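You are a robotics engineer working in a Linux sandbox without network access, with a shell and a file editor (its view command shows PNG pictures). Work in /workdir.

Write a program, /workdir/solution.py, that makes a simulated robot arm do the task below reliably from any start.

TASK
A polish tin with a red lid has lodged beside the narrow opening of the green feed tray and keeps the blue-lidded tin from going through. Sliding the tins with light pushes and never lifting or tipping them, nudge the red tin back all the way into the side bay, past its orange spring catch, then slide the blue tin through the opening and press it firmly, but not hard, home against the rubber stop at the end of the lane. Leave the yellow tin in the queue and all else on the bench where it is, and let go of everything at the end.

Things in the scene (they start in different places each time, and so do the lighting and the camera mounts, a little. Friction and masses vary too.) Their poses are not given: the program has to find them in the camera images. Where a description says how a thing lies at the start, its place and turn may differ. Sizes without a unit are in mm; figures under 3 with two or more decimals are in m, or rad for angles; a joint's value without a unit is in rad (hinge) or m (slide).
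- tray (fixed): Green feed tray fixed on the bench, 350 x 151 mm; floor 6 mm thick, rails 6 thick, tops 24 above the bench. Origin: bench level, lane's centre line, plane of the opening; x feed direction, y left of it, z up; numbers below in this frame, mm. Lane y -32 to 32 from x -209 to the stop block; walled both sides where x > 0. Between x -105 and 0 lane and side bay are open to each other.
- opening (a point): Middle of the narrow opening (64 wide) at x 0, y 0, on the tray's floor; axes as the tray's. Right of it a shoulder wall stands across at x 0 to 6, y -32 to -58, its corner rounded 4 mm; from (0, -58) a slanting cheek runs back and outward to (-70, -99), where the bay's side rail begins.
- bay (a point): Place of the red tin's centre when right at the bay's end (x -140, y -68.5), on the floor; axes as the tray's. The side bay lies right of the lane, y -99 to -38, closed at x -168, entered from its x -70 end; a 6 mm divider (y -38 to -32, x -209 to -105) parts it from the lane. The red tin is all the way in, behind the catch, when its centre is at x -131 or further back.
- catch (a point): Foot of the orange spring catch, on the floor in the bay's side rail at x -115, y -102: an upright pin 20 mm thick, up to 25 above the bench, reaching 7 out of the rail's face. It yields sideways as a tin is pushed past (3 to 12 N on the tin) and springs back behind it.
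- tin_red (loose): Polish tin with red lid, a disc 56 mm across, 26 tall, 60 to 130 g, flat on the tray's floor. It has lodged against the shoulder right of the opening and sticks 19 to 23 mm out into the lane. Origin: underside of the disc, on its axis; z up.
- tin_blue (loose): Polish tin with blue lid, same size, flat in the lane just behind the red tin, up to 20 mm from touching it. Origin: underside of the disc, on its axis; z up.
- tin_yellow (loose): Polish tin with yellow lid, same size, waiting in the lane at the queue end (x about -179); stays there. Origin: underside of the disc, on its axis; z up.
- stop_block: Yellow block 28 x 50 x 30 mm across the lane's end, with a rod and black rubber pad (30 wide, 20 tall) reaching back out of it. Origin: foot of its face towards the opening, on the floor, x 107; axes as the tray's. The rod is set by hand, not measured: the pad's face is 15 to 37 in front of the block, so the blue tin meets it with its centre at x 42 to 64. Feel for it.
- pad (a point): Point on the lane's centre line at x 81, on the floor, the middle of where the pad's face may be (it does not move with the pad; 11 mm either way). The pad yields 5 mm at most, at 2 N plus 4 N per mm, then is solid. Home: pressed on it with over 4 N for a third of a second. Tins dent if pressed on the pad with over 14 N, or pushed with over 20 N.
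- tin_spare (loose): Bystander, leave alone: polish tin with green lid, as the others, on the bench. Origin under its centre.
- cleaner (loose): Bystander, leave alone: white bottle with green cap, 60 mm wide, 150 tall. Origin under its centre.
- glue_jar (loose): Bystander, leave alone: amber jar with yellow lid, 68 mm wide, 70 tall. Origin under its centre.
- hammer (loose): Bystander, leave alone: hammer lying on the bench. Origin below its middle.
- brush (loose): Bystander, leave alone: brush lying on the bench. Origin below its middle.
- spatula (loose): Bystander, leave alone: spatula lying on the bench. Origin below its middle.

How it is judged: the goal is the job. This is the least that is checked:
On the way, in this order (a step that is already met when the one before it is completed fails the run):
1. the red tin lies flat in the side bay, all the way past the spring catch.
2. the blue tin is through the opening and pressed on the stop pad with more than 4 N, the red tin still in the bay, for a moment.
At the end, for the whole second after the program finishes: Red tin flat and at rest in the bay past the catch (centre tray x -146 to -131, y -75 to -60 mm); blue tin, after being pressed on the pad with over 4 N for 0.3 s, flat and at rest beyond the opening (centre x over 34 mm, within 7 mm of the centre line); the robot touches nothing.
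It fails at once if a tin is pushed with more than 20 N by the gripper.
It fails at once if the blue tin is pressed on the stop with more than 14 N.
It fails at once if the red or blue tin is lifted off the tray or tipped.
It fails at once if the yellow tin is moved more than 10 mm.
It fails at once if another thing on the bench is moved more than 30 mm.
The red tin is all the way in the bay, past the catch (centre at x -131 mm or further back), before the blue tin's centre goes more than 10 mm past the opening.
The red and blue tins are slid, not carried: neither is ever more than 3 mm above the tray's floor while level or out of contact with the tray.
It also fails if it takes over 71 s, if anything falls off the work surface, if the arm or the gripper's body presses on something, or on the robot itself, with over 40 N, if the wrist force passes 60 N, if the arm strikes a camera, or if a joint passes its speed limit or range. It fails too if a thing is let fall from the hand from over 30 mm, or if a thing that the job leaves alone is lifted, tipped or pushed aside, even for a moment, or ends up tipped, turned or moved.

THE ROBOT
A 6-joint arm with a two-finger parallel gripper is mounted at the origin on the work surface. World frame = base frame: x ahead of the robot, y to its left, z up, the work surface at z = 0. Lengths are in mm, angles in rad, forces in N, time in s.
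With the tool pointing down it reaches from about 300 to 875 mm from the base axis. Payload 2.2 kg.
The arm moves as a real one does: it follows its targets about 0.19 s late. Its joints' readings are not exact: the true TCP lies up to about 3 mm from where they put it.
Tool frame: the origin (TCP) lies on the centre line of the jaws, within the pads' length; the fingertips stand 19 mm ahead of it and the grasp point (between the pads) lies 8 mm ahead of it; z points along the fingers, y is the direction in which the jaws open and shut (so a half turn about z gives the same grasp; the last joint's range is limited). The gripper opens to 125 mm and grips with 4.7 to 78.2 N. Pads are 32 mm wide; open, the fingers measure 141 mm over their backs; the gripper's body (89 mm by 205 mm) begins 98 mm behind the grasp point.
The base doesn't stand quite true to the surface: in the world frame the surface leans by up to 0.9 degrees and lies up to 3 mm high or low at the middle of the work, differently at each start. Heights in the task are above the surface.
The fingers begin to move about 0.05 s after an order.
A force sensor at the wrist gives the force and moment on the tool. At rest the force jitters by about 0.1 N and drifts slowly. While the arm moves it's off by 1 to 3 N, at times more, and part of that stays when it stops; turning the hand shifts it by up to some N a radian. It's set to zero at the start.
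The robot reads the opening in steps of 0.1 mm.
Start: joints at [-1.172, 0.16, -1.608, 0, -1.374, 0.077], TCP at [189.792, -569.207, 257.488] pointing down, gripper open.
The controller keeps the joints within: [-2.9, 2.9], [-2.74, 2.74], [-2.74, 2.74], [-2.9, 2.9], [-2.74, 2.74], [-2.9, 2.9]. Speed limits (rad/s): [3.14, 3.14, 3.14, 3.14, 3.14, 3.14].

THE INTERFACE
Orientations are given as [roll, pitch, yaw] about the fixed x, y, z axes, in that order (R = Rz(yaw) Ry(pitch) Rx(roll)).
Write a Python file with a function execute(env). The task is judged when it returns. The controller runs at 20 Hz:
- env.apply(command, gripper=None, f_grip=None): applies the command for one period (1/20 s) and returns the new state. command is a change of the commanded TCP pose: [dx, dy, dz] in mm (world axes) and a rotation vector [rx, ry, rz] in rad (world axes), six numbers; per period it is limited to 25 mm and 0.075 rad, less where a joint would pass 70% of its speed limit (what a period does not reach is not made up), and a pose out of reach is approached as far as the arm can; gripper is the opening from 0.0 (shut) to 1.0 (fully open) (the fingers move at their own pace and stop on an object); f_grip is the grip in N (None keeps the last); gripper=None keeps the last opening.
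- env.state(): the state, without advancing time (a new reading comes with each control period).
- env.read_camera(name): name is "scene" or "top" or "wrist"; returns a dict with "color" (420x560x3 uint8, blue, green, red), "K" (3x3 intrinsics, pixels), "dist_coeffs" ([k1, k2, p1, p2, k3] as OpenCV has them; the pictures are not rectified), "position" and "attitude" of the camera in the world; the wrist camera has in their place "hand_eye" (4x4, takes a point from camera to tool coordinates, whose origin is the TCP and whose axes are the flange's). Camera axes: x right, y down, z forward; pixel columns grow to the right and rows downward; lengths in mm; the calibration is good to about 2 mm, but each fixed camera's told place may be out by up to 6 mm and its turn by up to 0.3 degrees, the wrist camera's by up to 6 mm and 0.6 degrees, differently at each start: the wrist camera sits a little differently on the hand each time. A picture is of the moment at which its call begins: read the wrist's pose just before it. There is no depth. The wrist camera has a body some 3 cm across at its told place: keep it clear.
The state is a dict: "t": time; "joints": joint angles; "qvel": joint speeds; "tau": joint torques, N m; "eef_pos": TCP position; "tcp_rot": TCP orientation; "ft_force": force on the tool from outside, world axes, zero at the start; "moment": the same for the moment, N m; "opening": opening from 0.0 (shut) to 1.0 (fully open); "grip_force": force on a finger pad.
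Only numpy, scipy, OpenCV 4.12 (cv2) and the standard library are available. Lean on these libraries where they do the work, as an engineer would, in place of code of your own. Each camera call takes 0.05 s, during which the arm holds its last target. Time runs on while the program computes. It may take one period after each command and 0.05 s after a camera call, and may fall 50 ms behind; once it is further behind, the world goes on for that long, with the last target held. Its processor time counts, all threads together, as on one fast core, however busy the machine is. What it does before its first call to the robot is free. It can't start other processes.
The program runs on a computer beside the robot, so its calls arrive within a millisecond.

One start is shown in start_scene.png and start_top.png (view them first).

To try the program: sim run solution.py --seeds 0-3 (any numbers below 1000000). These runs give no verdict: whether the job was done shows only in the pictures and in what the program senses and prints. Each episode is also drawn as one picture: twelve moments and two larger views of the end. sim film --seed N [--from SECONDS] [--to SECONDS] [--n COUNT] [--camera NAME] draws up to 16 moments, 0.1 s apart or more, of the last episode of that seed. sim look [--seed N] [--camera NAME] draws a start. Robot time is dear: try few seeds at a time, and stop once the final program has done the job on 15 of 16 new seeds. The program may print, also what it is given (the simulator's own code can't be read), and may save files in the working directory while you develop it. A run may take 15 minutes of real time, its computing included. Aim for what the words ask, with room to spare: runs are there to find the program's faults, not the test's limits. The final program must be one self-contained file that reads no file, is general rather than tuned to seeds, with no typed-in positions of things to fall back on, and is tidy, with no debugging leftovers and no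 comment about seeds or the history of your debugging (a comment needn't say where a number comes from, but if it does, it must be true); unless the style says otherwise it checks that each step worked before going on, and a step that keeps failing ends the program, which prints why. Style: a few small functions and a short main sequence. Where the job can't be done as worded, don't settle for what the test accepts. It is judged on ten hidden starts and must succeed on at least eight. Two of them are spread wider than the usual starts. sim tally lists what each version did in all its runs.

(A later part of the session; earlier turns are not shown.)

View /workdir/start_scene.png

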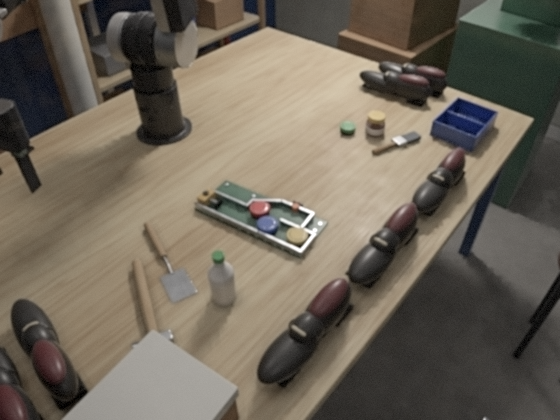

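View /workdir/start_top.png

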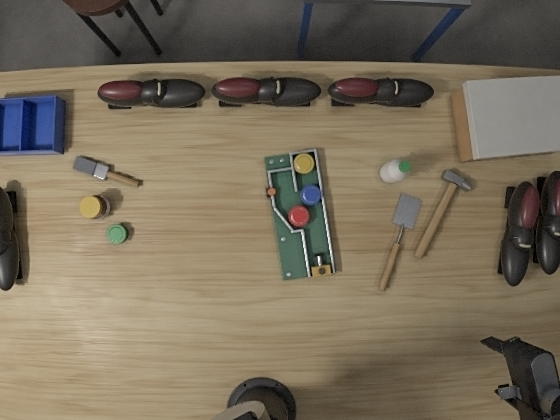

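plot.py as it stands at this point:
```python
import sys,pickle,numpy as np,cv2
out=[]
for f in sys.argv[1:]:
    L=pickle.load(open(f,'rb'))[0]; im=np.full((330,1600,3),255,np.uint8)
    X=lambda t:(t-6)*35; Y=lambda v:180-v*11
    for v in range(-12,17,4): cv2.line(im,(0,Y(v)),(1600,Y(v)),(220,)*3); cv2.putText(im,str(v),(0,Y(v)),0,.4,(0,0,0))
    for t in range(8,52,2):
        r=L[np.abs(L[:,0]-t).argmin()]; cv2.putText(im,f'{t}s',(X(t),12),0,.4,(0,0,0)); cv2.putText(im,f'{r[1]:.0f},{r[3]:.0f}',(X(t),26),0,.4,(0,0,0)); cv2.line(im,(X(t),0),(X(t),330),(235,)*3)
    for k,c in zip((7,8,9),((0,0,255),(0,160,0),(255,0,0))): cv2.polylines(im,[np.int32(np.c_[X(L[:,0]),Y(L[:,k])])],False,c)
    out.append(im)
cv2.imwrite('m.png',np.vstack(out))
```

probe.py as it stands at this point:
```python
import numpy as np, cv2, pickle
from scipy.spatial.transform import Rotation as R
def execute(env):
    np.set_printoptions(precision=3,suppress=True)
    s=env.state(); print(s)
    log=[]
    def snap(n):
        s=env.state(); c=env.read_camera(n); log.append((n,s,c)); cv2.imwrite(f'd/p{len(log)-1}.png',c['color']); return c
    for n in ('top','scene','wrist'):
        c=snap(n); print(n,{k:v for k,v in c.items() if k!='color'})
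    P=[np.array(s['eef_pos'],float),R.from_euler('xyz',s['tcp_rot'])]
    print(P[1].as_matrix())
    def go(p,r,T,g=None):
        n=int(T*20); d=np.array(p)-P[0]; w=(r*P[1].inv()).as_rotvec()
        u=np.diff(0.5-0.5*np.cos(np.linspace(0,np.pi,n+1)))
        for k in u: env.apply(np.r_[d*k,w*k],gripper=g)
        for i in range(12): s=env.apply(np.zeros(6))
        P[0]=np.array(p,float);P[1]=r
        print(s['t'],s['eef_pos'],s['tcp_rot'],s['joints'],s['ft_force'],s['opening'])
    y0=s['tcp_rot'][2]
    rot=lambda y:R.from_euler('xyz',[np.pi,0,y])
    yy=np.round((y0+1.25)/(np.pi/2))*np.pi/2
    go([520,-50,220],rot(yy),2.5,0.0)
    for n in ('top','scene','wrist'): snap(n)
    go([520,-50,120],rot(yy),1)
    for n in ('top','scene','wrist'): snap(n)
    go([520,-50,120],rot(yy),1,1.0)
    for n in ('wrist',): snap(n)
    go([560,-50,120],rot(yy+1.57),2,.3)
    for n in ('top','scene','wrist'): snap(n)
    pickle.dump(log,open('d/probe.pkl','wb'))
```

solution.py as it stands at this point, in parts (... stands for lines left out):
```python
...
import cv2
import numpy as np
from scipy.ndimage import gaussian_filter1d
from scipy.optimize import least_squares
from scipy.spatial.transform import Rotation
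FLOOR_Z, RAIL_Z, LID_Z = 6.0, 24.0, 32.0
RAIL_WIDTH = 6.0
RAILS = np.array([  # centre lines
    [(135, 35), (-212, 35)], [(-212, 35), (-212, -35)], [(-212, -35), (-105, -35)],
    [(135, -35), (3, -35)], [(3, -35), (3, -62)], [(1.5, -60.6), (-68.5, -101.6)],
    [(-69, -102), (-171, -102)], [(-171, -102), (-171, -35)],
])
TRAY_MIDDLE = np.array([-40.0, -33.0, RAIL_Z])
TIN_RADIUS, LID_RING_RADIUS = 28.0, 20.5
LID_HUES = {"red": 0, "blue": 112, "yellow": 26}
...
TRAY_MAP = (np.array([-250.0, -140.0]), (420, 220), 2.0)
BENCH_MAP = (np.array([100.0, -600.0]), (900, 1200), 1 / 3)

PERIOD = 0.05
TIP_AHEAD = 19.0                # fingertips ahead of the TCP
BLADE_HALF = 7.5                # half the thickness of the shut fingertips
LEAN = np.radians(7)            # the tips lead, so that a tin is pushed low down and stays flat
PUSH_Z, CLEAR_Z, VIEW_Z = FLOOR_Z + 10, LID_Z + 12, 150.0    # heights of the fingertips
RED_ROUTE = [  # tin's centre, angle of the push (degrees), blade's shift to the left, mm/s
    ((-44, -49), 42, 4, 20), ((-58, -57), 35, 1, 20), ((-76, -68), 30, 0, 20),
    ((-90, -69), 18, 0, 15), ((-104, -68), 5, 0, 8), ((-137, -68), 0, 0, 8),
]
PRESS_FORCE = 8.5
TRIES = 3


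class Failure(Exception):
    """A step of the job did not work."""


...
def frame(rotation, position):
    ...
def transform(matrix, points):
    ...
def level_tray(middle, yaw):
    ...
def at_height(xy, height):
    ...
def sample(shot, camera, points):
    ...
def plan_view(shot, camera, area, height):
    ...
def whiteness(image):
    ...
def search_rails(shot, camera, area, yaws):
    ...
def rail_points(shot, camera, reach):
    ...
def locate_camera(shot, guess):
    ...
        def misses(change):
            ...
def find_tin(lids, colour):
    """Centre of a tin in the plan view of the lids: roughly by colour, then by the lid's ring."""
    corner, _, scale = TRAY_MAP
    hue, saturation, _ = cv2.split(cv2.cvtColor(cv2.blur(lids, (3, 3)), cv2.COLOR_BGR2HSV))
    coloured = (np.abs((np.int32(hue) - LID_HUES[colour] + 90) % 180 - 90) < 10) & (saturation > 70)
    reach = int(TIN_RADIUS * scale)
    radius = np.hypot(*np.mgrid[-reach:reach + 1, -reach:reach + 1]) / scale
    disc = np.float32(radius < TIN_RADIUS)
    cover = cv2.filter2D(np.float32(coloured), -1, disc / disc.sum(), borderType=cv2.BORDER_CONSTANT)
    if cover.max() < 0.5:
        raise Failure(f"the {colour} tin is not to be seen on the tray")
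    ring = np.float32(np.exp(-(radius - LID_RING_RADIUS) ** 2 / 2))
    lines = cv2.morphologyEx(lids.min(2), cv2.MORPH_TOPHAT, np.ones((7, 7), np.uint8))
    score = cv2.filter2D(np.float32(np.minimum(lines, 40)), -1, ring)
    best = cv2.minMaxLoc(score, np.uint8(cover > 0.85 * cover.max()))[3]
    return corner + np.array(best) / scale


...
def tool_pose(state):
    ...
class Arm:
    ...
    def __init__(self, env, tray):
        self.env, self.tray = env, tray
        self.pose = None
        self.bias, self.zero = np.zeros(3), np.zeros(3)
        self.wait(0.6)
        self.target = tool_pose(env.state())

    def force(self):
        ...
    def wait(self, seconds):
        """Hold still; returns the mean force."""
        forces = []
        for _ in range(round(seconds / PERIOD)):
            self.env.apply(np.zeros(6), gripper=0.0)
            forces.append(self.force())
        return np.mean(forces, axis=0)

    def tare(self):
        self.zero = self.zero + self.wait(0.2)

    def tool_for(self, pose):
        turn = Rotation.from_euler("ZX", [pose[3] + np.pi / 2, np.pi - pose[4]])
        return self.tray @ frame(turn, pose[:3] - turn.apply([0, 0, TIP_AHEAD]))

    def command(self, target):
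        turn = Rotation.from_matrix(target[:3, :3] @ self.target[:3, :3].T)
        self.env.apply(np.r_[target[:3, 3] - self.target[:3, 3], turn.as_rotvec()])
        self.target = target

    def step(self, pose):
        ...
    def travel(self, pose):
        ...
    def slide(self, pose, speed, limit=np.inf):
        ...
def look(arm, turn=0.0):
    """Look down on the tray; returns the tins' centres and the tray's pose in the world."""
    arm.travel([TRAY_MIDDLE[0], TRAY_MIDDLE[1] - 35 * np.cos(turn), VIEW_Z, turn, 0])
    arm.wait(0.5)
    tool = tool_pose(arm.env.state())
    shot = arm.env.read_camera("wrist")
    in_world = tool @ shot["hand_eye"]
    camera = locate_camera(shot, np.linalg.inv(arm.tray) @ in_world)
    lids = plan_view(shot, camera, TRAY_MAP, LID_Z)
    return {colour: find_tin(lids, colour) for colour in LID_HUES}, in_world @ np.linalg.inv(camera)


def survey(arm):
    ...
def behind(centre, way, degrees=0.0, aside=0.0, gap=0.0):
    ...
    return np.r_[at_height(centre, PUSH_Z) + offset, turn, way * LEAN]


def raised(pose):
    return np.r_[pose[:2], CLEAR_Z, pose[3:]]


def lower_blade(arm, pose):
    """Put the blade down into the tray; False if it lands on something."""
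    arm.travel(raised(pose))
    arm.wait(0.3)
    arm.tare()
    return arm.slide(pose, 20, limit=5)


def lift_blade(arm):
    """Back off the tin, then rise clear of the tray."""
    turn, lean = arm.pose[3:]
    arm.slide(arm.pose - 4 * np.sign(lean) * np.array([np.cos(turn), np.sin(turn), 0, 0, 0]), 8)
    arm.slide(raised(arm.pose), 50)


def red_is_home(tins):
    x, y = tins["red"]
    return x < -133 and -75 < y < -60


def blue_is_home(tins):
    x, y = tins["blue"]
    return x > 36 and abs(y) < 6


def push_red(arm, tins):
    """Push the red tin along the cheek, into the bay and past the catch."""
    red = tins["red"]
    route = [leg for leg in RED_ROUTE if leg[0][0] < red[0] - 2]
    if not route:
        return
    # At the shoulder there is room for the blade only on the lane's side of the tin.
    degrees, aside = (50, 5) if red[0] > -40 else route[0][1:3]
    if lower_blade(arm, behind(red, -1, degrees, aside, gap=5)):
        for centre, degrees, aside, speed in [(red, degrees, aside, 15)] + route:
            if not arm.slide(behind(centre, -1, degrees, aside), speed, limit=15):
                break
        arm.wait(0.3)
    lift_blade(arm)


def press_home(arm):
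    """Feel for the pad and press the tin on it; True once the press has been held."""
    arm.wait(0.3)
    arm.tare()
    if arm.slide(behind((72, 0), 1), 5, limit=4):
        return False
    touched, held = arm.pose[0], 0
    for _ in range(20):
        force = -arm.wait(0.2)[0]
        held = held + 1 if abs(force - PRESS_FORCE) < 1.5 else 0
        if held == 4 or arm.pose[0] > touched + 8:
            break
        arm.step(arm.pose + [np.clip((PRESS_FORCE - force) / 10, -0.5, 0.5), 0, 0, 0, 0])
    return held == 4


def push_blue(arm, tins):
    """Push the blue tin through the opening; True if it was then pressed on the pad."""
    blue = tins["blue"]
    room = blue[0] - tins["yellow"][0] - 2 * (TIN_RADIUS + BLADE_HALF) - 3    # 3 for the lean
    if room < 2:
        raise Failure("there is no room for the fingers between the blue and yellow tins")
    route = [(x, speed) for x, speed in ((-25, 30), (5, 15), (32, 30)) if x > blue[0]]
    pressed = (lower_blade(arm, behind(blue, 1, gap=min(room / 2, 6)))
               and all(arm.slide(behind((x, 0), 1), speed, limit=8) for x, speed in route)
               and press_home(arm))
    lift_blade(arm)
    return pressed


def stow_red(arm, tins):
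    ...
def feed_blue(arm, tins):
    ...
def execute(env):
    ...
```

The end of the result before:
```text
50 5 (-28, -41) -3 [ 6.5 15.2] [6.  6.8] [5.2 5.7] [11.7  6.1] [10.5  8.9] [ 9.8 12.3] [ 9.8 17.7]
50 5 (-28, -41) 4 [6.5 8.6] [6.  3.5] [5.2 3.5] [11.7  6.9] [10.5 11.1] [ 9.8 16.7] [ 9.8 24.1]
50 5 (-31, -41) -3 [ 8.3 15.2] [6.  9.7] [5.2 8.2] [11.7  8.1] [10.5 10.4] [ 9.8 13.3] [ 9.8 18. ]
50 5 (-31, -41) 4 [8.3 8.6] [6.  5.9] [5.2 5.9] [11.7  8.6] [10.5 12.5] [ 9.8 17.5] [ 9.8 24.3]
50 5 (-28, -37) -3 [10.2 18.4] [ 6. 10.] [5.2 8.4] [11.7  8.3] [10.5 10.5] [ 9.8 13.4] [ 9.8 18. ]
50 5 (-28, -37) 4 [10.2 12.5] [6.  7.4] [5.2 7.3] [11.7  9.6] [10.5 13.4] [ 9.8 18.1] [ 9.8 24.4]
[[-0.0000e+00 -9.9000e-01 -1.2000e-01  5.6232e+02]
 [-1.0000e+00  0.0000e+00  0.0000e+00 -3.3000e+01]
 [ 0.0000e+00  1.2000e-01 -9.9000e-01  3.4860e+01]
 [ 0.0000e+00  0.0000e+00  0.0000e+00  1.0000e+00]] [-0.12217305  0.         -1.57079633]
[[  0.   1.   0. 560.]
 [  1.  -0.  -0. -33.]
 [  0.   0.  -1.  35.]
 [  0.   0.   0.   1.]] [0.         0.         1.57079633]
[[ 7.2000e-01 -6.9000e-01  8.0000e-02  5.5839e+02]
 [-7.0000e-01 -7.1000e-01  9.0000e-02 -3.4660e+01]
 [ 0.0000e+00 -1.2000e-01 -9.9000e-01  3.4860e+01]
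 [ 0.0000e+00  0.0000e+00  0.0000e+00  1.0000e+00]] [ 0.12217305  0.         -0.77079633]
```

```bash
cd /workdir; sed -i 's/LID_Z + 12, 150.0/LID_Z + 12, 160.0/' solution.py; cat solution.py hook.py > dev.py; sim run dev.py --seeds 0; python3 plot.py $(ls -t d/r_*|head -1)
```

View /workdir/m.png

View /workdir/pics/film_3_0.png

```text
seed 0: ran (45.39 s, 0.69 s of it while the program computed)
  peaks (forces smoothed over 0.04 s; joint_speed as a share of its limit): {'wrist_N': 7.61, 'joint_speed': 0.44}
  printed:
    t4.6 [-31.  -37.5] [-85.5   3. ] [-176.5   -1.5] [628.1 -32.5  28.2] [ -0.4  -0.5 163.7]
    t9.0 [-31.  -37.5] [-85.5   3. ] [-177.   -1.] [627.5 -25.9  28.2] [ -0.3   0.4 163.7]
    t25.3 [-136.5  -66.5] [-85.5   3. ] [-177.   -1.] [627.3 -25.9  28.2] [ -0.2   0.4 163.7]
    t44.1 [-136.5  -66.5] [46.   1.5] [-177.   -1.] [627.5 -25.9  28.5] [ -0.    0.1 163.7]
    Done: red tin at [-136.5  -66.5], blue tin at [46.   1.5], yellow tin at [-177.   -1.]
    d/r_1799188051_52442.pkl
seed 0 drawn, picture: /workdir/pics/film_3_0.png
1 run
```

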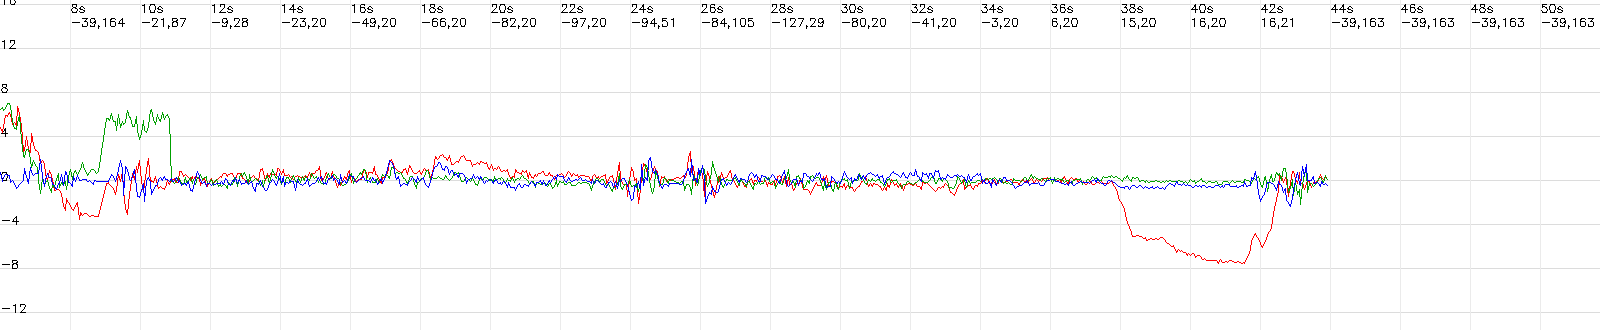

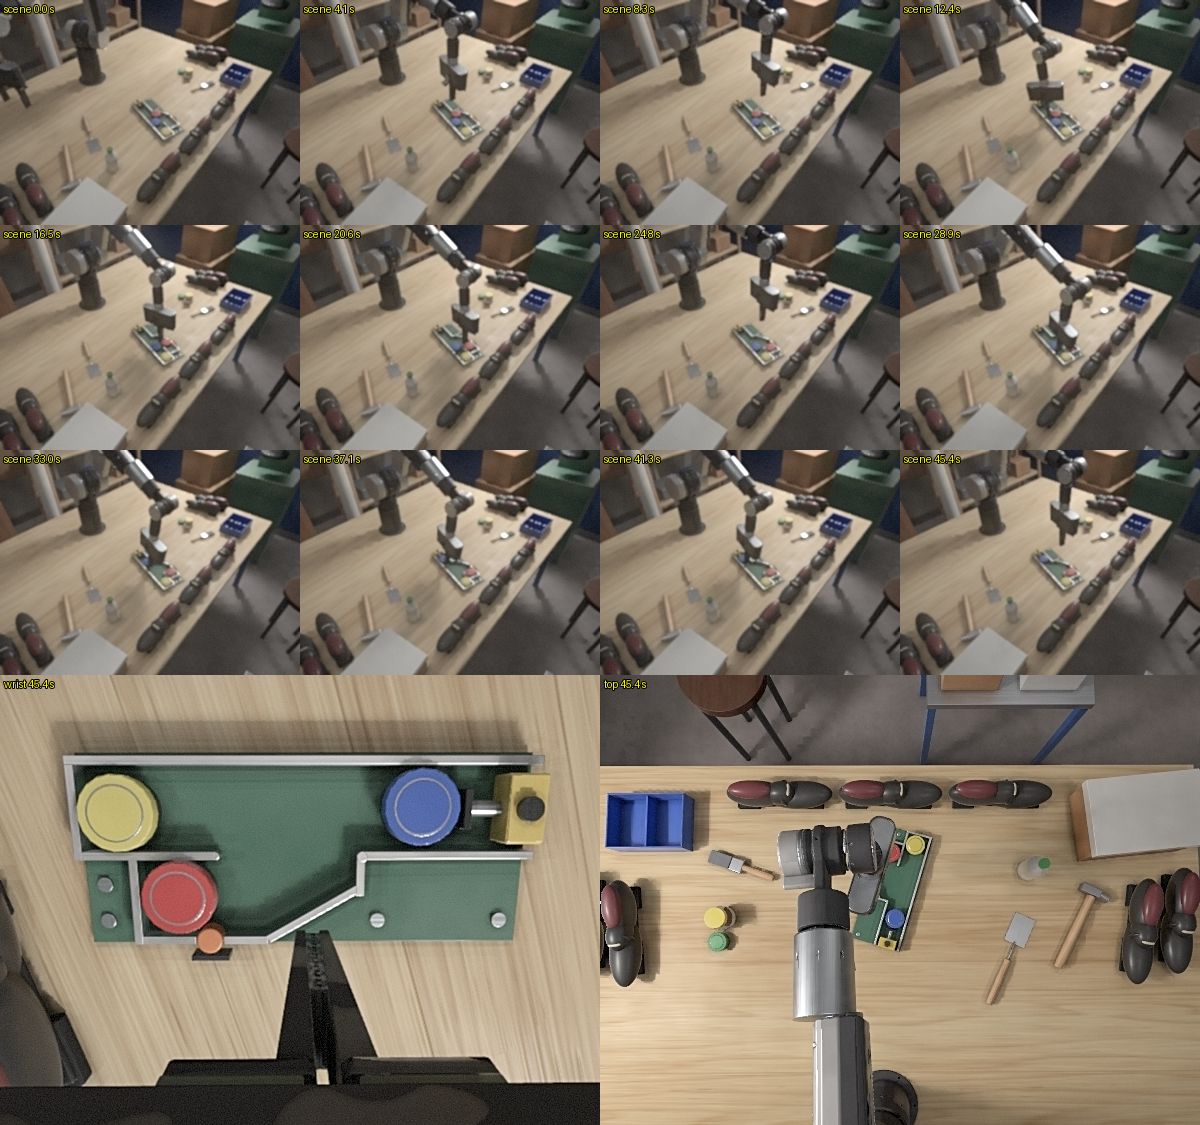

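```bash
cd /workdir; python3 -c "
import pickle,numpy as np,glob
np.set_printoptions(precision=2,suppress=True,linewidth=150,threshold=99999)
L=pickle.load(open(glob.glob('d/r_*')[0],'rb'))[0]
print(L[:3]);print(L[(L[:,0]>8)&(L[:,0]<37)][::10]);print(L[(L[:,0]>37.4)&(L[:,0]<43)][::2])"
```

```bash
cd /workdir; sim film --seed 0 --from 37 --to 43 --n 9 --camera wrist
```

```text
[[  0.87 212.9  619.07 234.54 212.89 619.07 234.55   0.11   0.29  -0.21]
 [  0.92 212.89 619.07 234.54 212.73 618.68 234.5    0.08   0.11   0.02]
 [  0.97 212.89 619.06 234.54 212.24 617.49 234.36   0.13   0.56  -0.19]]
[[   8.01  -39.43  -64.25  163.58  -40.    -66.47  160.     -2.35    0.98   -0.35]
 [   8.51  -39.54  -66.91  163.81  -40.    -68.    160.     -3.09    0.37   -0.16]
 [   9.19  -44.29  -71.04  161.67  -43.58  -70.09  154.46   -0.63    6.05    0.46]
 [   9.69  -33.09  -49.33  124.88  -28.07  -39.33  104.23   -1.33    5.64    0.16]
 [  10.19  -13.87  -12.88   65.56  -10.78   -6.86   50.05    0.91    4.29   -0.08]
 [  10.69   -9.17   -2.88   49.27   -8.8    -3.26   44.     -0.85    5.54    0.32]
 [  11.19   -8.47   -2.12   44.34   -8.8    -3.26   38.      0.73   -0.33   -0.51]
 [  11.69   -8.52   -2.11   34.47   -8.8    -3.26   28.      0.11    0.36    0.35]
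 [  12.19   -8.52   -2.11   24.48   -8.8    -3.26   18.      0.      0.04   -0.28]
 [  12.69  -10.46   -4.19   19.41  -12.47   -7.93   16.      0.15    0.24   -0.15]
 [  13.19  -15.43  -13.16   19.83  -17.07  -16.37   16.      0.25   -0.27   -0.17]
 [  13.69  -20.22  -21.45   19.9   -21.92  -24.66   16.      0.25   -0.33   -0.3 ]
 [  14.19  -25.62  -29.45   19.92  -27.33  -32.63   16.      0.38    0.2    -0.25]
 [  14.69  -31.86  -36.98   19.93  -33.79  -39.75   16.      0.34   -0.01   -0.34]
 [  15.19  -39.    -43.53   19.94  -40.96  -46.31   16.     -0.02   -0.34    0.35]
 [  15.69  -45.77  -49.63   19.89  -47.7   -51.98   16.     -0.13    0.09   -0.39]
 [  16.19  -51.84  -54.02   19.89  -53.8   -56.3    16.     -0.17    0.15   -0.26]
 [  16.69  -56.98  -57.51   19.89  -58.3   -59.18   16.      1.23   -0.22   -0.05]
 [  17.19  -59.79  -59.02   19.84  -61.75  -61.09   16.      1.9     1.1     1.62]
 [  17.69  -64.01  -61.43   19.89  -65.19  -63.     16.      1.28    0.14   -0.14]
 [  18.19  -67.4   -63.3    19.91  -68.64  -64.91   16.      0.79    0.87   -0.5 ]
 [  18.69  -70.83  -64.22   19.85  -72.59  -65.28   16.      2.08    0.16    0.83]
 [  19.19  -74.9   -65.16   19.87  -76.55  -65.65   16.      2.17   -0.12    0.63]
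 [  19.69  -79.12  -64.74   19.88  -80.51  -66.02   16.      1.37    0.07    0.03]
 [  20.19  -83.13  -65.15   19.91  -84.47  -66.4    16.      0.99   -0.06    0.06]
 [  20.69  -87.11  -65.54   19.93  -88.43  -66.77   16.      0.21   -0.23   -0.72]
 [  21.19  -91.07  -65.9    19.94  -92.39  -67.14   16.      0.26   -0.1    -0.18]
 [  21.69  -95.01  -66.27   19.99  -96.35  -67.52   16.      0.65   -0.32   -0.04]
 [  22.19  -98.89  -66.64   19.92 -100.31  -67.89   16.      0.4    -0.45   -0.2 ]
 [  22.69 -101.01  -66.82   19.91 -101.14  -68.     16.      0.38   -0.25   -0.07]
 [  23.19  -98.2   -65.7    19.93  -97.5   -68.     16.      0.3     0.06   -0.4 ]
 [  23.69  -96.92  -66.37   37.15  -97.5   -68.     39.33    1.56    0.58    0.08]
 [  24.19  -83.36  -66.52   73.77  -73.74  -68.     91.89    0.14   -0.29   -0.73]
 [  24.69  -45.23  -67.33  157.49  -40.    -68.    160.      1.25   -0.58    0.59]
 [  25.37  -39.54  -66.81  163.77  -40.    -68.    160.      0.21   -0.18   -0.29]
 [  25.87  -64.37  -46.92  130.3   -80.25  -35.15  106.3    -0.46   -0.07    0.1 ]
 [  26.37 -118.86   -0.88   54.24 -126.51    2.6    44.65   -1.      1.72   -0.58]
 [  26.87 -126.61    3.41   48.65 -127.      3.     44.      0.83   -0.06   -0.37]
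 [  27.37 -127.55    3.96   42.42 -127.      3.     35.     -0.26   -0.14   -0.11]
 [  27.87 -126.64    4.2    31.53 -127.      3.     25.     -0.06    0.35    0.3 ]
 [  28.37 -126.56    4.16   21.49 -125.52    2.93   16.     -0.36   -0.42    0.39]
 [  28.87 -114.23    4.12   20.05 -110.74    2.27   16.      0.17   -0.03   -0.07]
 [  29.37  -99.4     2.9    20.08  -95.97    1.6    16.     -0.53    0.22    0.41]
 [  29.87  -84.63    2.25   20.08  -81.19    0.93   16.     -0.34   -0.18   -0.17]
 [  30.37  -69.85    1.58   20.08  -66.41    0.27   16.     -0.72   -0.18   -0.3 ]
 [  30.87  -57.79    1.16   20.06  -56.11    0.     16.     -0.34   -0.16    0.72]
 [  31.37  -50.29    1.15   19.99  -48.79   -0.     16.     -0.33    0.02    0.24]
 [  31.87  -42.96    1.16   20.    -41.48   -0.     16.     -0.45   -0.4     0.26]
 [  32.37  -35.65    1.16   20.    -34.16    0.     16.     -0.24   -0.11    0.65]
 [  32.87  -26.46    1.16   19.98  -23.39   -0.     16.     -0.81    0.15    0.06]
 [  33.37  -12.43    1.14   20.04   -9.18   -0.     16.     -0.77    0.35    0.53]
 [  33.87   -3.41    1.13   20.02   -3.5     0.     16.     -0.48   -0.23    0.41]
 [  34.37   -2.23    1.17   19.94   -2.01    0.     16.     -0.36    0.13    0.04]
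 [  34.87    0.26    1.14   19.95    0.48   -0.     16.      0.03   -0.4    -0.14]
 [  35.37    2.73    1.14   19.95    2.96   -0.     16.     -0.23   -0.18   -0.06]
 [  35.87    5.21    1.18   19.96    5.44    0.     16.      0.14   -0.11   -0.2 ]
 [  36.37    7.7     1.14   19.96    7.93   -0.     16.     -0.04    0.13   -0.35]
 [  36.87   10.16    1.2    19.97   10.41   -0.     16.      0.12    0.12   -0.15]]
[[ 37.42  12.92   1.18  19.95  13.15  -0.    16.    -0.29  -0.04  -0.14]
 [ 37.52  13.41   1.19  19.96  13.64  -0.    16.    -0.35   0.31  -0.3 ]
 [ 37.62  13.89   1.19  19.96  14.14  -0.    16.    -0.31   0.2   -0.45]
 [ 37.72  14.42   1.13  19.96  14.64  -0.    16.    -0.13   0.25  -0.12]
 [ 37.82  14.62   1.11  20.01  15.13  -0.    16.    -0.52   0.19  -0.23]
 [ 37.92  14.71   1.05  20.03  15.63   0.    16.    -1.13   0.2   -0.46]
 [ 38.02  14.78   1.02  20.14  16.13  -0.    16.    -1.92   0.02  -0.66]
 [ 38.12  15.03   1.    20.24  16.62  -0.    16.    -2.62   0.21  -0.77]
 [ 38.22  15.3    1.01  20.31  17.12   0.    16.    -3.83   0.37  -0.59]
 [ 38.32  15.59   1.04  20.37  17.62  -0.    16.    -4.78  -0.16  -0.62]
 [ 38.42  15.62   1.02  20.4   16.38  -0.    16.    -5.16   0.14  -0.47]
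 [ 38.52  15.67   0.91  20.39  16.38  -0.    16.    -5.02   0.11  -0.57]
 [ 38.62  15.74   0.91  20.34  16.72  -0.    16.    -5.17  -0.01  -0.58]
 [ 38.72  15.8    0.92  20.31  16.72  -0.    16.    -5.26  -0.22  -0.59]
 [ 38.82  15.79   0.91  20.31  16.72  -0.    16.    -5.42  -0.23  -0.76]
 [ 38.92  15.8    0.92  20.31  17.04   0.    16.    -5.39  -0.14  -0.62]
 [ 39.02  15.79   0.92  20.32  17.04   0.    16.    -5.31  -0.06  -0.67]
 [ 39.12  15.78   0.92  20.32  17.35  -0.    16.    -5.36  -0.1   -0.74]
 [ 39.22  15.79   0.92  20.32  17.35  -0.    16.    -5.19  -0.18  -0.68]
 [ 39.32  15.86   0.96  20.21  17.35  -0.    16.    -5.64  -0.08  -0.57]
 [ 39.42  15.93   0.99  20.16  17.67  -0.    16.    -5.89  -0.07  -0.34]
 [ 39.52  16.01   1.05  20.11  17.67  -0.    16.    -5.93  -0.11  -0.53]
 [ 39.62  16.03   1.05  20.15  17.93  -0.    16.    -6.59  -0.23  -0.16]
 [ 39.72  16.1    1.08  20.2   17.93  -0.    16.    -6.46  -0.14  -0.43]
 [ 39.82  16.12   1.11  20.23  17.93  -0.    16.    -6.55  -0.19  -0.29]
 [ 39.92  16.16   1.12  20.26  18.14  -0.    16.    -6.83  -0.33  -0.44]
 [ 40.02  16.22   1.11  20.29  18.14  -0.    16.    -6.83   0.01  -0.53]
 [ 40.12  16.24   1.01  20.32  18.31  -0.    16.    -6.8   -0.02  -0.58]
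 [ 40.22  16.29   1.    20.35  18.31  -0.    16.    -6.88  -0.15  -0.56]
 [ 40.32  16.31   0.99  20.37  18.31  -0.    16.    -7.08   0.12  -0.66]
 [ 40.42  16.34   0.99  20.38  18.47  -0.    16.    -7.13  -0.14  -0.52]
 [ 40.52  16.36   0.97  20.42  18.47  -0.    16.    -7.31  -0.11  -0.58]
 [ 40.62  16.38   0.98  20.43  18.6   -0.    16.    -7.29  -0.22  -0.65]
 [ 40.72  16.42   0.97  20.45  18.6   -0.    16.    -7.33  -0.13  -0.52]
 [ 40.82  16.43   0.97  20.48  18.6   -0.    16.    -7.56  -0.42  -0.54]
 [ 40.92  16.45   0.97  20.48  18.72  -0.    16.    -7.54  -0.3   -0.53]
 [ 41.02  16.46   0.97  20.48  18.72  -0.    16.    -7.43  -0.12  -0.44]
 [ 41.12  16.45   0.96  20.49  18.82  -0.    16.    -7.28  -0.3   -0.42]
 [ 41.22  16.46   0.96  20.5   18.82  -0.    16.    -7.44  -0.03  -0.61]
 [ 41.32  16.48   0.96  20.49  18.82  -0.    16.    -7.52  -0.18  -0.52]
 [ 41.42  16.48   0.96  20.5   18.1    0.    16.    -7.51  -0.13  -0.56]
 [ 41.52  16.48   0.96  20.5   17.37  -0.    16.    -7.53  -0.26  -0.59]
 [ 41.62  16.39   0.91  20.33  16.64  -0.    16.    -7.23  -0.07  -0.61]
 [ 41.72  16.11   0.76  20.13  15.92  -0.    16.    -6.33  -0.21  -0.54]
 [ 41.82  15.91   0.66  20.    15.19  -0.    16.    -5.24   0.17   0.01]
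 [ 41.92  15.77   0.59  20.01  14.82  -0.    18.33  -5.23   0.26  -0.39]
 [ 42.02  15.91   0.57  21.01  14.82  -0.    23.    -5.81  -0.36  -1.91]
 [ 42.12  15.91   0.57  24.36  14.82  -0.    27.67  -5.67   0.1   -1.3 ]
 [ 42.22  16.42   0.54  28.85  14.82  -0.    32.33  -5.09  -1.03  -0.2 ]
 [ 42.32  16.75   0.6   33.58  14.82  -0.    37.    -4.37   0.49  -0.31]
 [ 42.42  17.05   0.51  38.76  14.82  -0.    41.67  -2.55  -0.08  -0.52]
 [ 42.52  17.45   0.49  43.5   14.49  -0.42  44.71  -0.98   0.41  -0.1 ]
 [ 42.62  17.68   0.36  47.07  11.84  -3.71  50.31   0.33  -0.09  -0.5 ]
 [ 42.72  14.91  -1.19  52.41   6.8   -9.96  60.97   0.23   1.08  -0.8 ]
 [ 42.82   9.36  -6.86  62.52  -0.14 -18.56  75.64  -1.46  -1.11  -2.03]
 [ 42.92   2.06 -15.19  76.58  -8.3  -28.68  92.89   0.77   0.02  -1.71]]
```

```text
picture: /workdir/pics/part_0_0.png
```

View /workdir/pics/part_0_0.png

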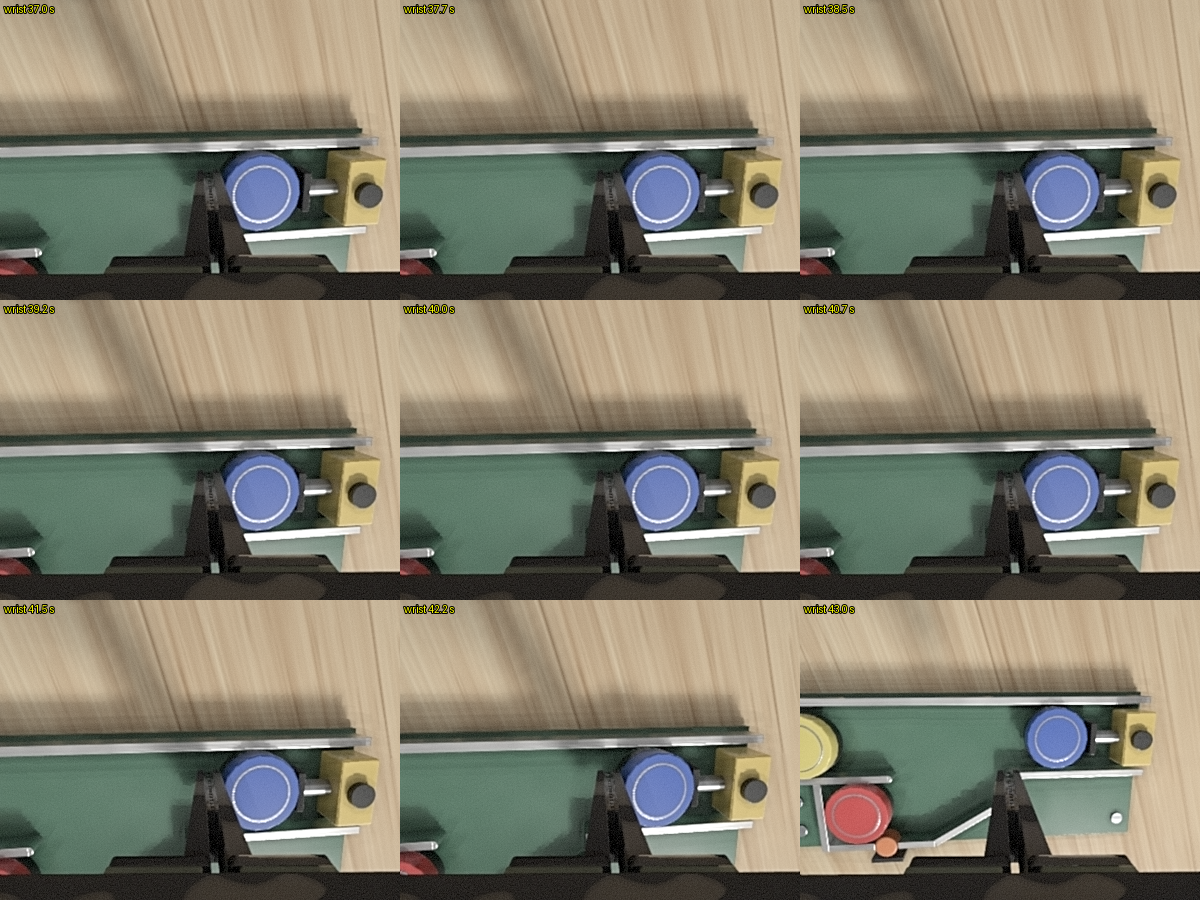

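```bash
cd /workdir; python3 - <<'E'
s=open('solution.py').read()
def rep(a,b):
    global s
    assert s.count(a)==1,a
    s=s.replace(a,b)
rep("        self.wait(0.6)\n","")
rep("np.zeros(6), gripper=0.0)","np.zeros(6))")
rep("turn.as_rotvec()])","turn.as_rotvec()], gripper=0.0)")
rep('''    def tare(self):
''','''    def settle(self):
        """Come to rest in free space and take the pose reached as the commanded one."""
        self.wait(0.6)
        self.target = tool_pose(self.env.state())

    def tare(self):
        self.wait(0.3)
''')
s=s.replace("    arm.wait(0.3)\n    arm.tare()","    arm.tare()")
rep('''    arm.wait(0.5)
    tool = tool_pose(arm.env.state())
''','''    arm.settle()
''')
rep('in_world = tool @','in_world = arm.target @')
a=s.index('def lower_blade'); b=s.index('def red_is_home')
s=s[:a]+'''def lower_blade(arm, pose):
    """Put the blade down into the tray. If it lands on something, rise again and return False."""
    arm.travel(raised(pose))
    arm.tare()
    if arm.slide(pose, 20, limit=5):
        return True
    arm.slide(raised(pose), 30)
    return False


def withdraw_blade(arm):
    """Back off until the tin is free, lest the blade drag it up, then rise clear of the tray."""
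    turn, lean = arm.pose[3:]
    back = -np.sign(lean) * np.array([np.cos(turn), np.sin(turn), 0, 0, 0])
    for distance in (4 + ARM_GIVE * np.linalg.norm(arm.wait(0.3)), 4):
        arm.slide(arm.pose + distance * back, 10)
        arm.wait(0.2)
        if np.linalg.norm(arm.wait(0.1)[:2]) < 2:
            break
    arm.slide(raised(arm.pose), 50)


'''+s[b:]
rep('''        arm.wait(0.3)
    lift_blade(arm)''','''        withdraw_blade(arm)''')
a=s.index('    pressed = (lower_blade'); b=s.index('    return pressed')
s=s[:a]+'''    if not lower_blade(arm, behind(blue, 1, gap=min(room / 2, 6))):
        return False
    through = all(arm.slide(behind((x, 0), 1), speed, limit=8) for x, speed in route)
    pressed = through and press_home(arm)
    withdraw_blade(arm)
'''+s[b:]
rep("/ 10, -0.5, 0.5)","/ 5, -0.7, 0.7)")
rep("PRESS_FORCE = 8.5\n","ARM_GIVE = 0.8                  # mm per N to allow for the arm and the pad springing back\nPRESS_FORCE = 8.5\n")
rep("(-137, -68)","(-138, -68)")
open('solution.py','w').write(s)
E
cat solution.py hook.py > dev.py; sim run dev.py --seeds 1-4; python3 plot.py $(ls -t d/r_*|head -4); ls -t d/r_*|head -4
```

View /workdir/m.png

```text
seed 1: ran (44.84 s, 0.69 s of it while the program computed)
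  peaks (forces smoothed over 0.04 s; joint_speed as a share of its limit): {'wrist_N': 7.93, 'joint_speed': 0.44}
  printed:
    t4.7 [-34.5 -39.5] [-85.5  -0.5] [-178.     0.5] [623.5 -16.3  23.4] [  -0.1   -0.5 -164.2]
    t9.2 [-34.5 -39.5] [-85.5  -1. ] [-178.5    1.5] [628.8 -10.1  23.8] [   0.1   -0.4 -164.2]
    t25.8 [-138.5  -66.5] [-85.5  -1. ] [-178.5    1.5] [628.7 -10.2  24.1] [   0.1   -0.5 -164.2]
    t43.5 [-138.5  -66.5] [43.   0.5] [-178.5    2. ] [628.8 -10.2  24.2] [   0.1   -0.5 -164.2]
    Done: red tin at [-138.5  -66.5], blue tin at [43.   0.5], yellow tin at [-178.5    2. ]
    d/r_1799188106_52150.pkl
seed 2: ran (48.98 s, 0.68 s of it while the program computed)
  peaks (forces smoothed over 0.04 s; joint_speed as a share of its limit): {'wrist_N': 8.34, 'joint_speed': 0.44}
  printed:
    t4.4 [-32.5 -38.5] [-88.5   2. ] [-177.    2.] [622.3  50.4  23.3] [ -1.    0.1 165.8]
    t8.8 [-32.5 -38.5] [-89.    1.5] [-177.5    2. ] [618.2  59.1  23.3] [ -0.8  -0.4 165.9]
    t25.6 [-138.5  -66.5] [-89.    1.5] [-177.5    2. ] [618.1  59.   23.3] [ -1.1  -0.3 165.9]
    t47.7 [-138.5  -66.5] [62.  0.] [-177.5    2. ] [618.   59.1  23. ] [ -1.1  -0.2 165.9]
    Done: red tin at [-138.5  -66.5], blue tin at [62.  0.], yellow tin at [-177.5    2. ]
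    d/r_1799188108_51486.pkl
seed 3: ran (46.09 s, 0.69 s of it while the program computed)
  peaks (forces smoothed over 0.04 s; joint_speed as a share of its limit): {'wrist_N': 7.99, 'joint_speed': 0.44}
  printed:
    t4.4 [-36.  -39.5] [-83.   0.] [-179.5   -6. ] [590.   -9.6  23.5] [  -0.2    0.6 -176.9]
    t8.9 [-36. -40.] [-83.5  -0.5] [-177.5    1. ] [589.2 -10.2  23.3] [  -0.9    1.2 -177. ]
    t25.5 [-138.   -66.5] [-83.   -0.5] [-177.5    1. ] [589.3 -10.2  23.6] [  -1.     1.1 -177. ]
    t44.8 [-138.   -66.5] [49.   0.5] [-177.5    1.5] [589.3 -10.1  23.7] [  -0.8    0.9 -176.9]
    Done: red tin at [-138.   -66.5], blue tin at [49.   0.5], yellow tin at [-177.5    1.5]
    d/r_1799188106_51316.pkl
seed 4: ran (48.08 s, 0.68 s of it while the program computed)
  peaks (forces smoothed over 0.04 s; joint_speed as a share of its limit): {'wrist_N': 8.4, 'joint_speed': 0.44}
  printed:
    t4.2 [-32.5 -39.5] [-82.    1.5] [-178.5   -5.5] [674.2 -35.3  21. ] [  0.4  -0.4 166. ]
    t8.6 [-32.5 -40. ] [-82.   1.] [-176.5   -4.5] [672.1 -37.5  21.3] [ -0.   -0.3 166. ]
    t25.3 [-138.   -66.5] [-82.   1.] [-176.5   -4.5] [672.1 -37.6  21.3] [ -0.   -0.3 166. ]
    t46.8 [-138.   -66.5] [59.5  1. ] [-177.5    3. ] [672.1 -37.6  21.3] [ -0.   -0.3 166. ]
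    Done: red tin at [-138.   -66.5], blue tin at [59.5  1. ], yellow tin at [-177.5    3. ]
    d/r_1799188108_51828.pkl
seed 1 drawn, picture: /workdir/pics/film_7_1.png
seed 2 drawn, picture: /workdir/pics/film_7_2.png
seed 3 drawn, picture: /workdir/pics/film_7_3.png
seed 4 drawn, picture: /workdir/pics/film_7_4.png
4 run
d/r_1799188108_51828.pkl
d/r_1799188108_51486.pkl
d/r_1799188106_51316.pkl
d/r_1799188106_52150.pkl
```

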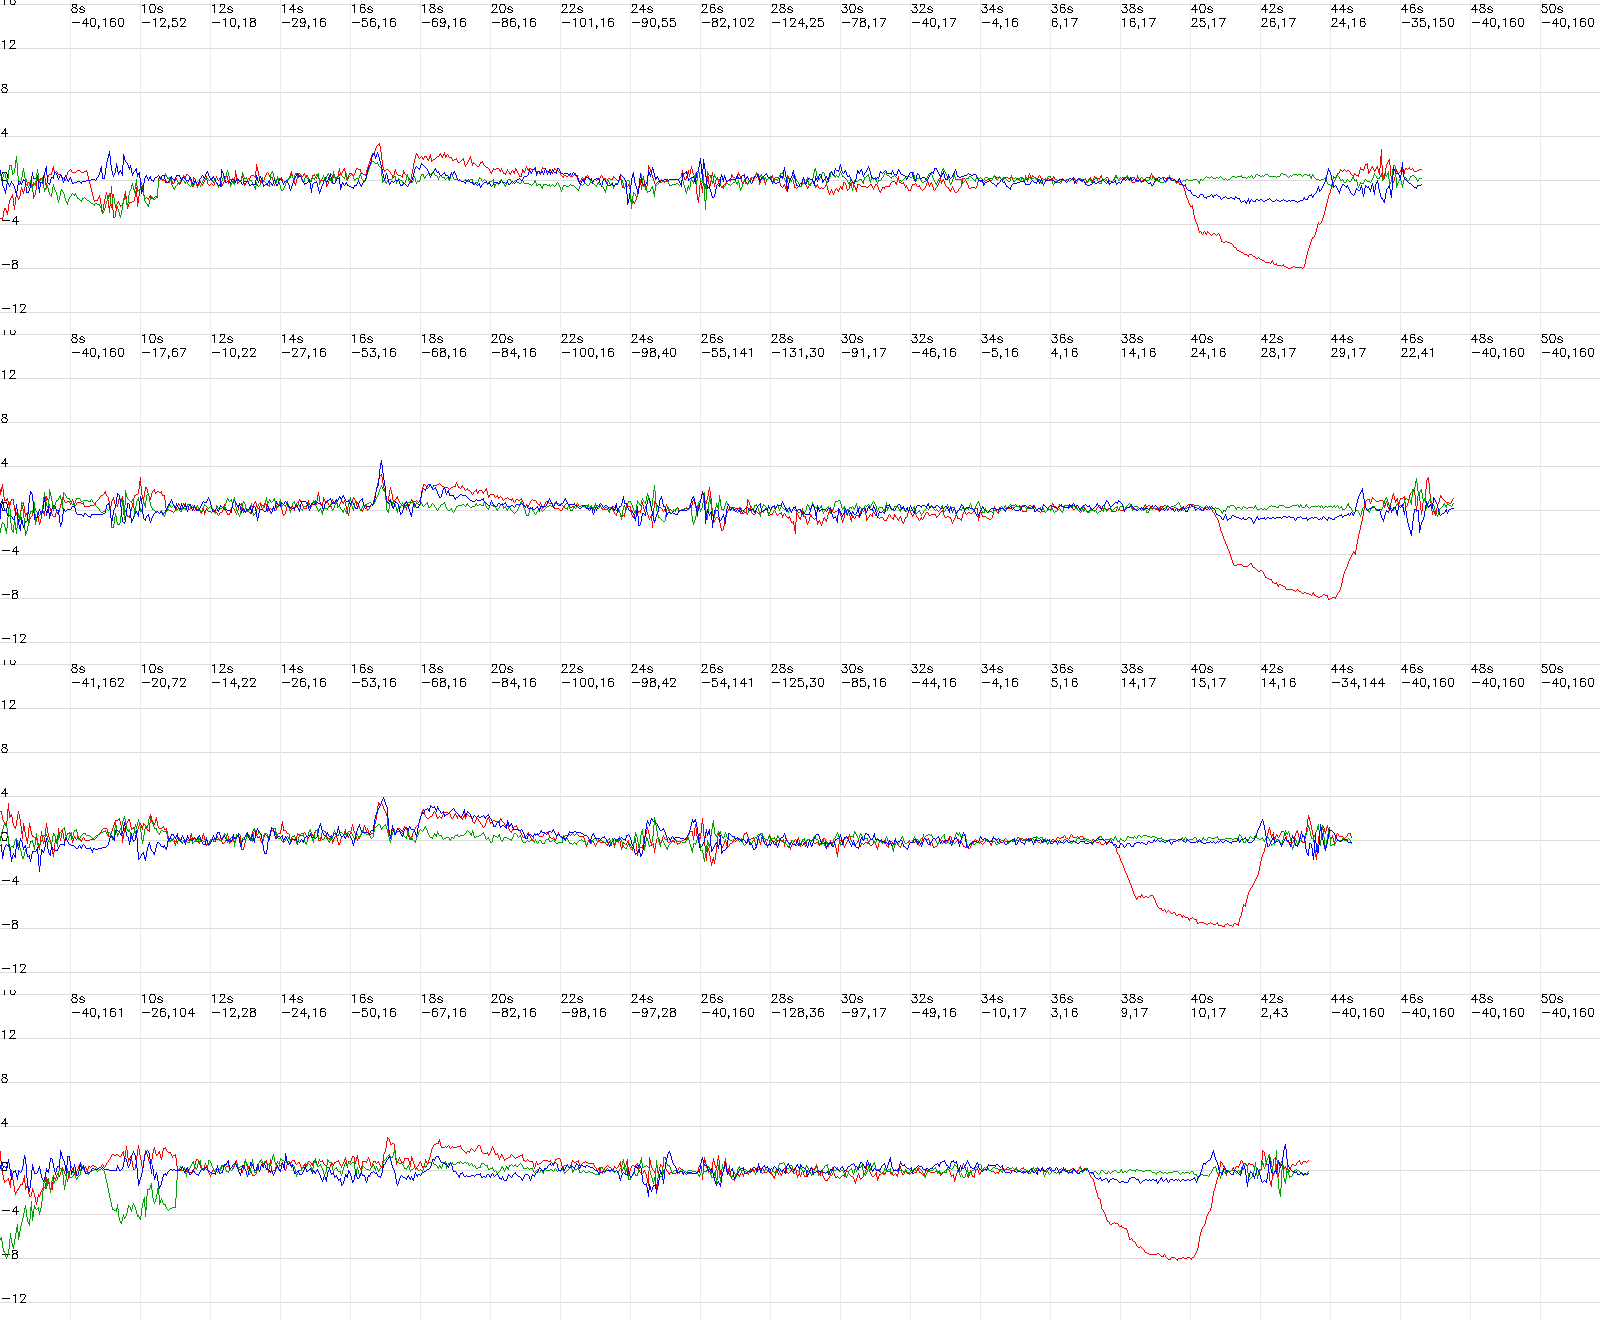

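```bash
cd /workdir; sim film --seed 2 --from 16.3 --to 18.5 --n 12 --camera wrist
sed -i 's/cv2.morphologyEx(lids.min(2), cv2.MORPH_TOPHAT, np.ones((7, 7)/cv2.morphologyEx(np.ptp(lids, axis=2), cv2.MORPH_BLACKHAT, np.ones((9, 9)/' solution.py
cat > t2.py <<'E'
from solution import *
import pickle,glob,sys
np.set_printoptions(precision=1,suppress=True)
for f in sorted(glob.glob('d/r_*')):
    L,S,T=pickle.load(open(f,'rb'));print(f)
    for n,s,c in S[1:]:
        cam=locate_camera(c,np.linalg.inv(T)@tool_pose(s)@c['hand_eye']);l=plan_view(c,cam,TRAY_MAP,LID_Z)
        P=[find_tin(l,k) for k in LID_HUES];H=cv2.cvtColor(cv2.blur(l,(15,15)),cv2.COLOR_BGR2HSV)
        print(*P,*[H[tuple(np.int32((p-TRAY_MAP[0])*2)[::-1])] for p in P],len(rail_points(c,cam,3)[0]))
E
python3 t2.py
```

```bash
cd /workdir; cp $(ls -t pics/part*|head -1) m.png
```

View /workdir/m.png

```text
picture: /workdir/pics/part_1_2.png
d/r_1799188051_52442.pkl
[-31.  -37.5] [-85.5   3. ] [-178.5   -2.5] [  0 137 190] [112 128 176] [ 26  99 203] 256
[-31. -38.] [-85.5   3. ] [-178.5   -3. ] [  0 140 184] [112 130 169] [ 26 100 196] 266
[-136.5  -66.5] [-85.5   3. ] [-178.5   -3. ] [  0 138 183] [112 129 168] [ 26 101 195] 262
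[-136.5  -66.5] [46.   1.5] [-178.5   -2.5] [  0 138 181] [112 128 169] [ 26 101 194] 257
d/r_1799188106_51316.pkl
[-36.  -39.5] [-83.   0.] [-179.5    1. ] [  0 133 173] [112 128 153] [ 21 107 200] 255
[-36. -40.] [-83.5  -0.5] [-180.     0.5] [  0 137 175] [112 127 155] [ 22 107 200] 261
[-138.   -66.5] [-83.   -0.5] [-180.     0.5] [  0 136 173] [113 127 153] [ 22 107 198] 260
[-138.   -66.5] [49.   0.5] [-179.5    0.5] [  0 137 171] [113 110 155] [ 22 107 197] 261
d/r_1799188106_52150.pkl
[-34.5 -39.5] [-85.5  -0.5] [-179.5    2. ] [  0 138 198] [112 123 186] [ 27  89 216] 226
[-34.5 -39.5] [-85.5  -0.5] [-179.5    2. ] [  0 134 187] [112 123 178] [ 27  87 211] 272
[-138.5  -66.5] [-85.5  -1. ] [-179.    2.] [  0 128 202] [112 124 181] [ 27  87 214] 272
[-138.   -66.5] [43.  1.] [-179.     1.5] [  0 128 199] [112 121 175] [ 27  88 212] 271
d/r_1799188108_51486.pkl
[-32.5 -38.5] [-89.   2.] [-179.5    1.5] [  0 136 186] [113 133 178] [ 23 105 212] 239
[-32.5 -38.5] [-89.    1.5] [-179.5    1. ] [  0 133 176] [113 131 167] [ 23 105 201] 253
[-138.5  -66.5] [-89.    1.5] [-179.5    1. ] [  0 132 178] [113 131 168] [ 23 106 202] 248
[-138.5  -66.5] [62.  0.] [-179.5    1. ] [  0 130 176] [113 134 166] [ 23 105 200] 250
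d/r_1799188108_51828.pkl
[-32.5 -39.5] [-82.    1.5] [-179.5    2. ] [  0 132 178] [112 123 170] [ 23 102 200] 247
[-32.5 -40. ] [-82.   1.] [-179.5    1.5] [  0 136 188] [112 125 178] [ 23 104 206] 258
[-138.   -66.5] [-82.   1.] [-179.5    1.5] [  0 139 187] [112 125 177] [ 23 104 205] 255
[-138.   -66.5] [59.5  1. ] [-179.5    1.5] [  0 139 185] [112 120 177] [ 23 105 204] 252
```

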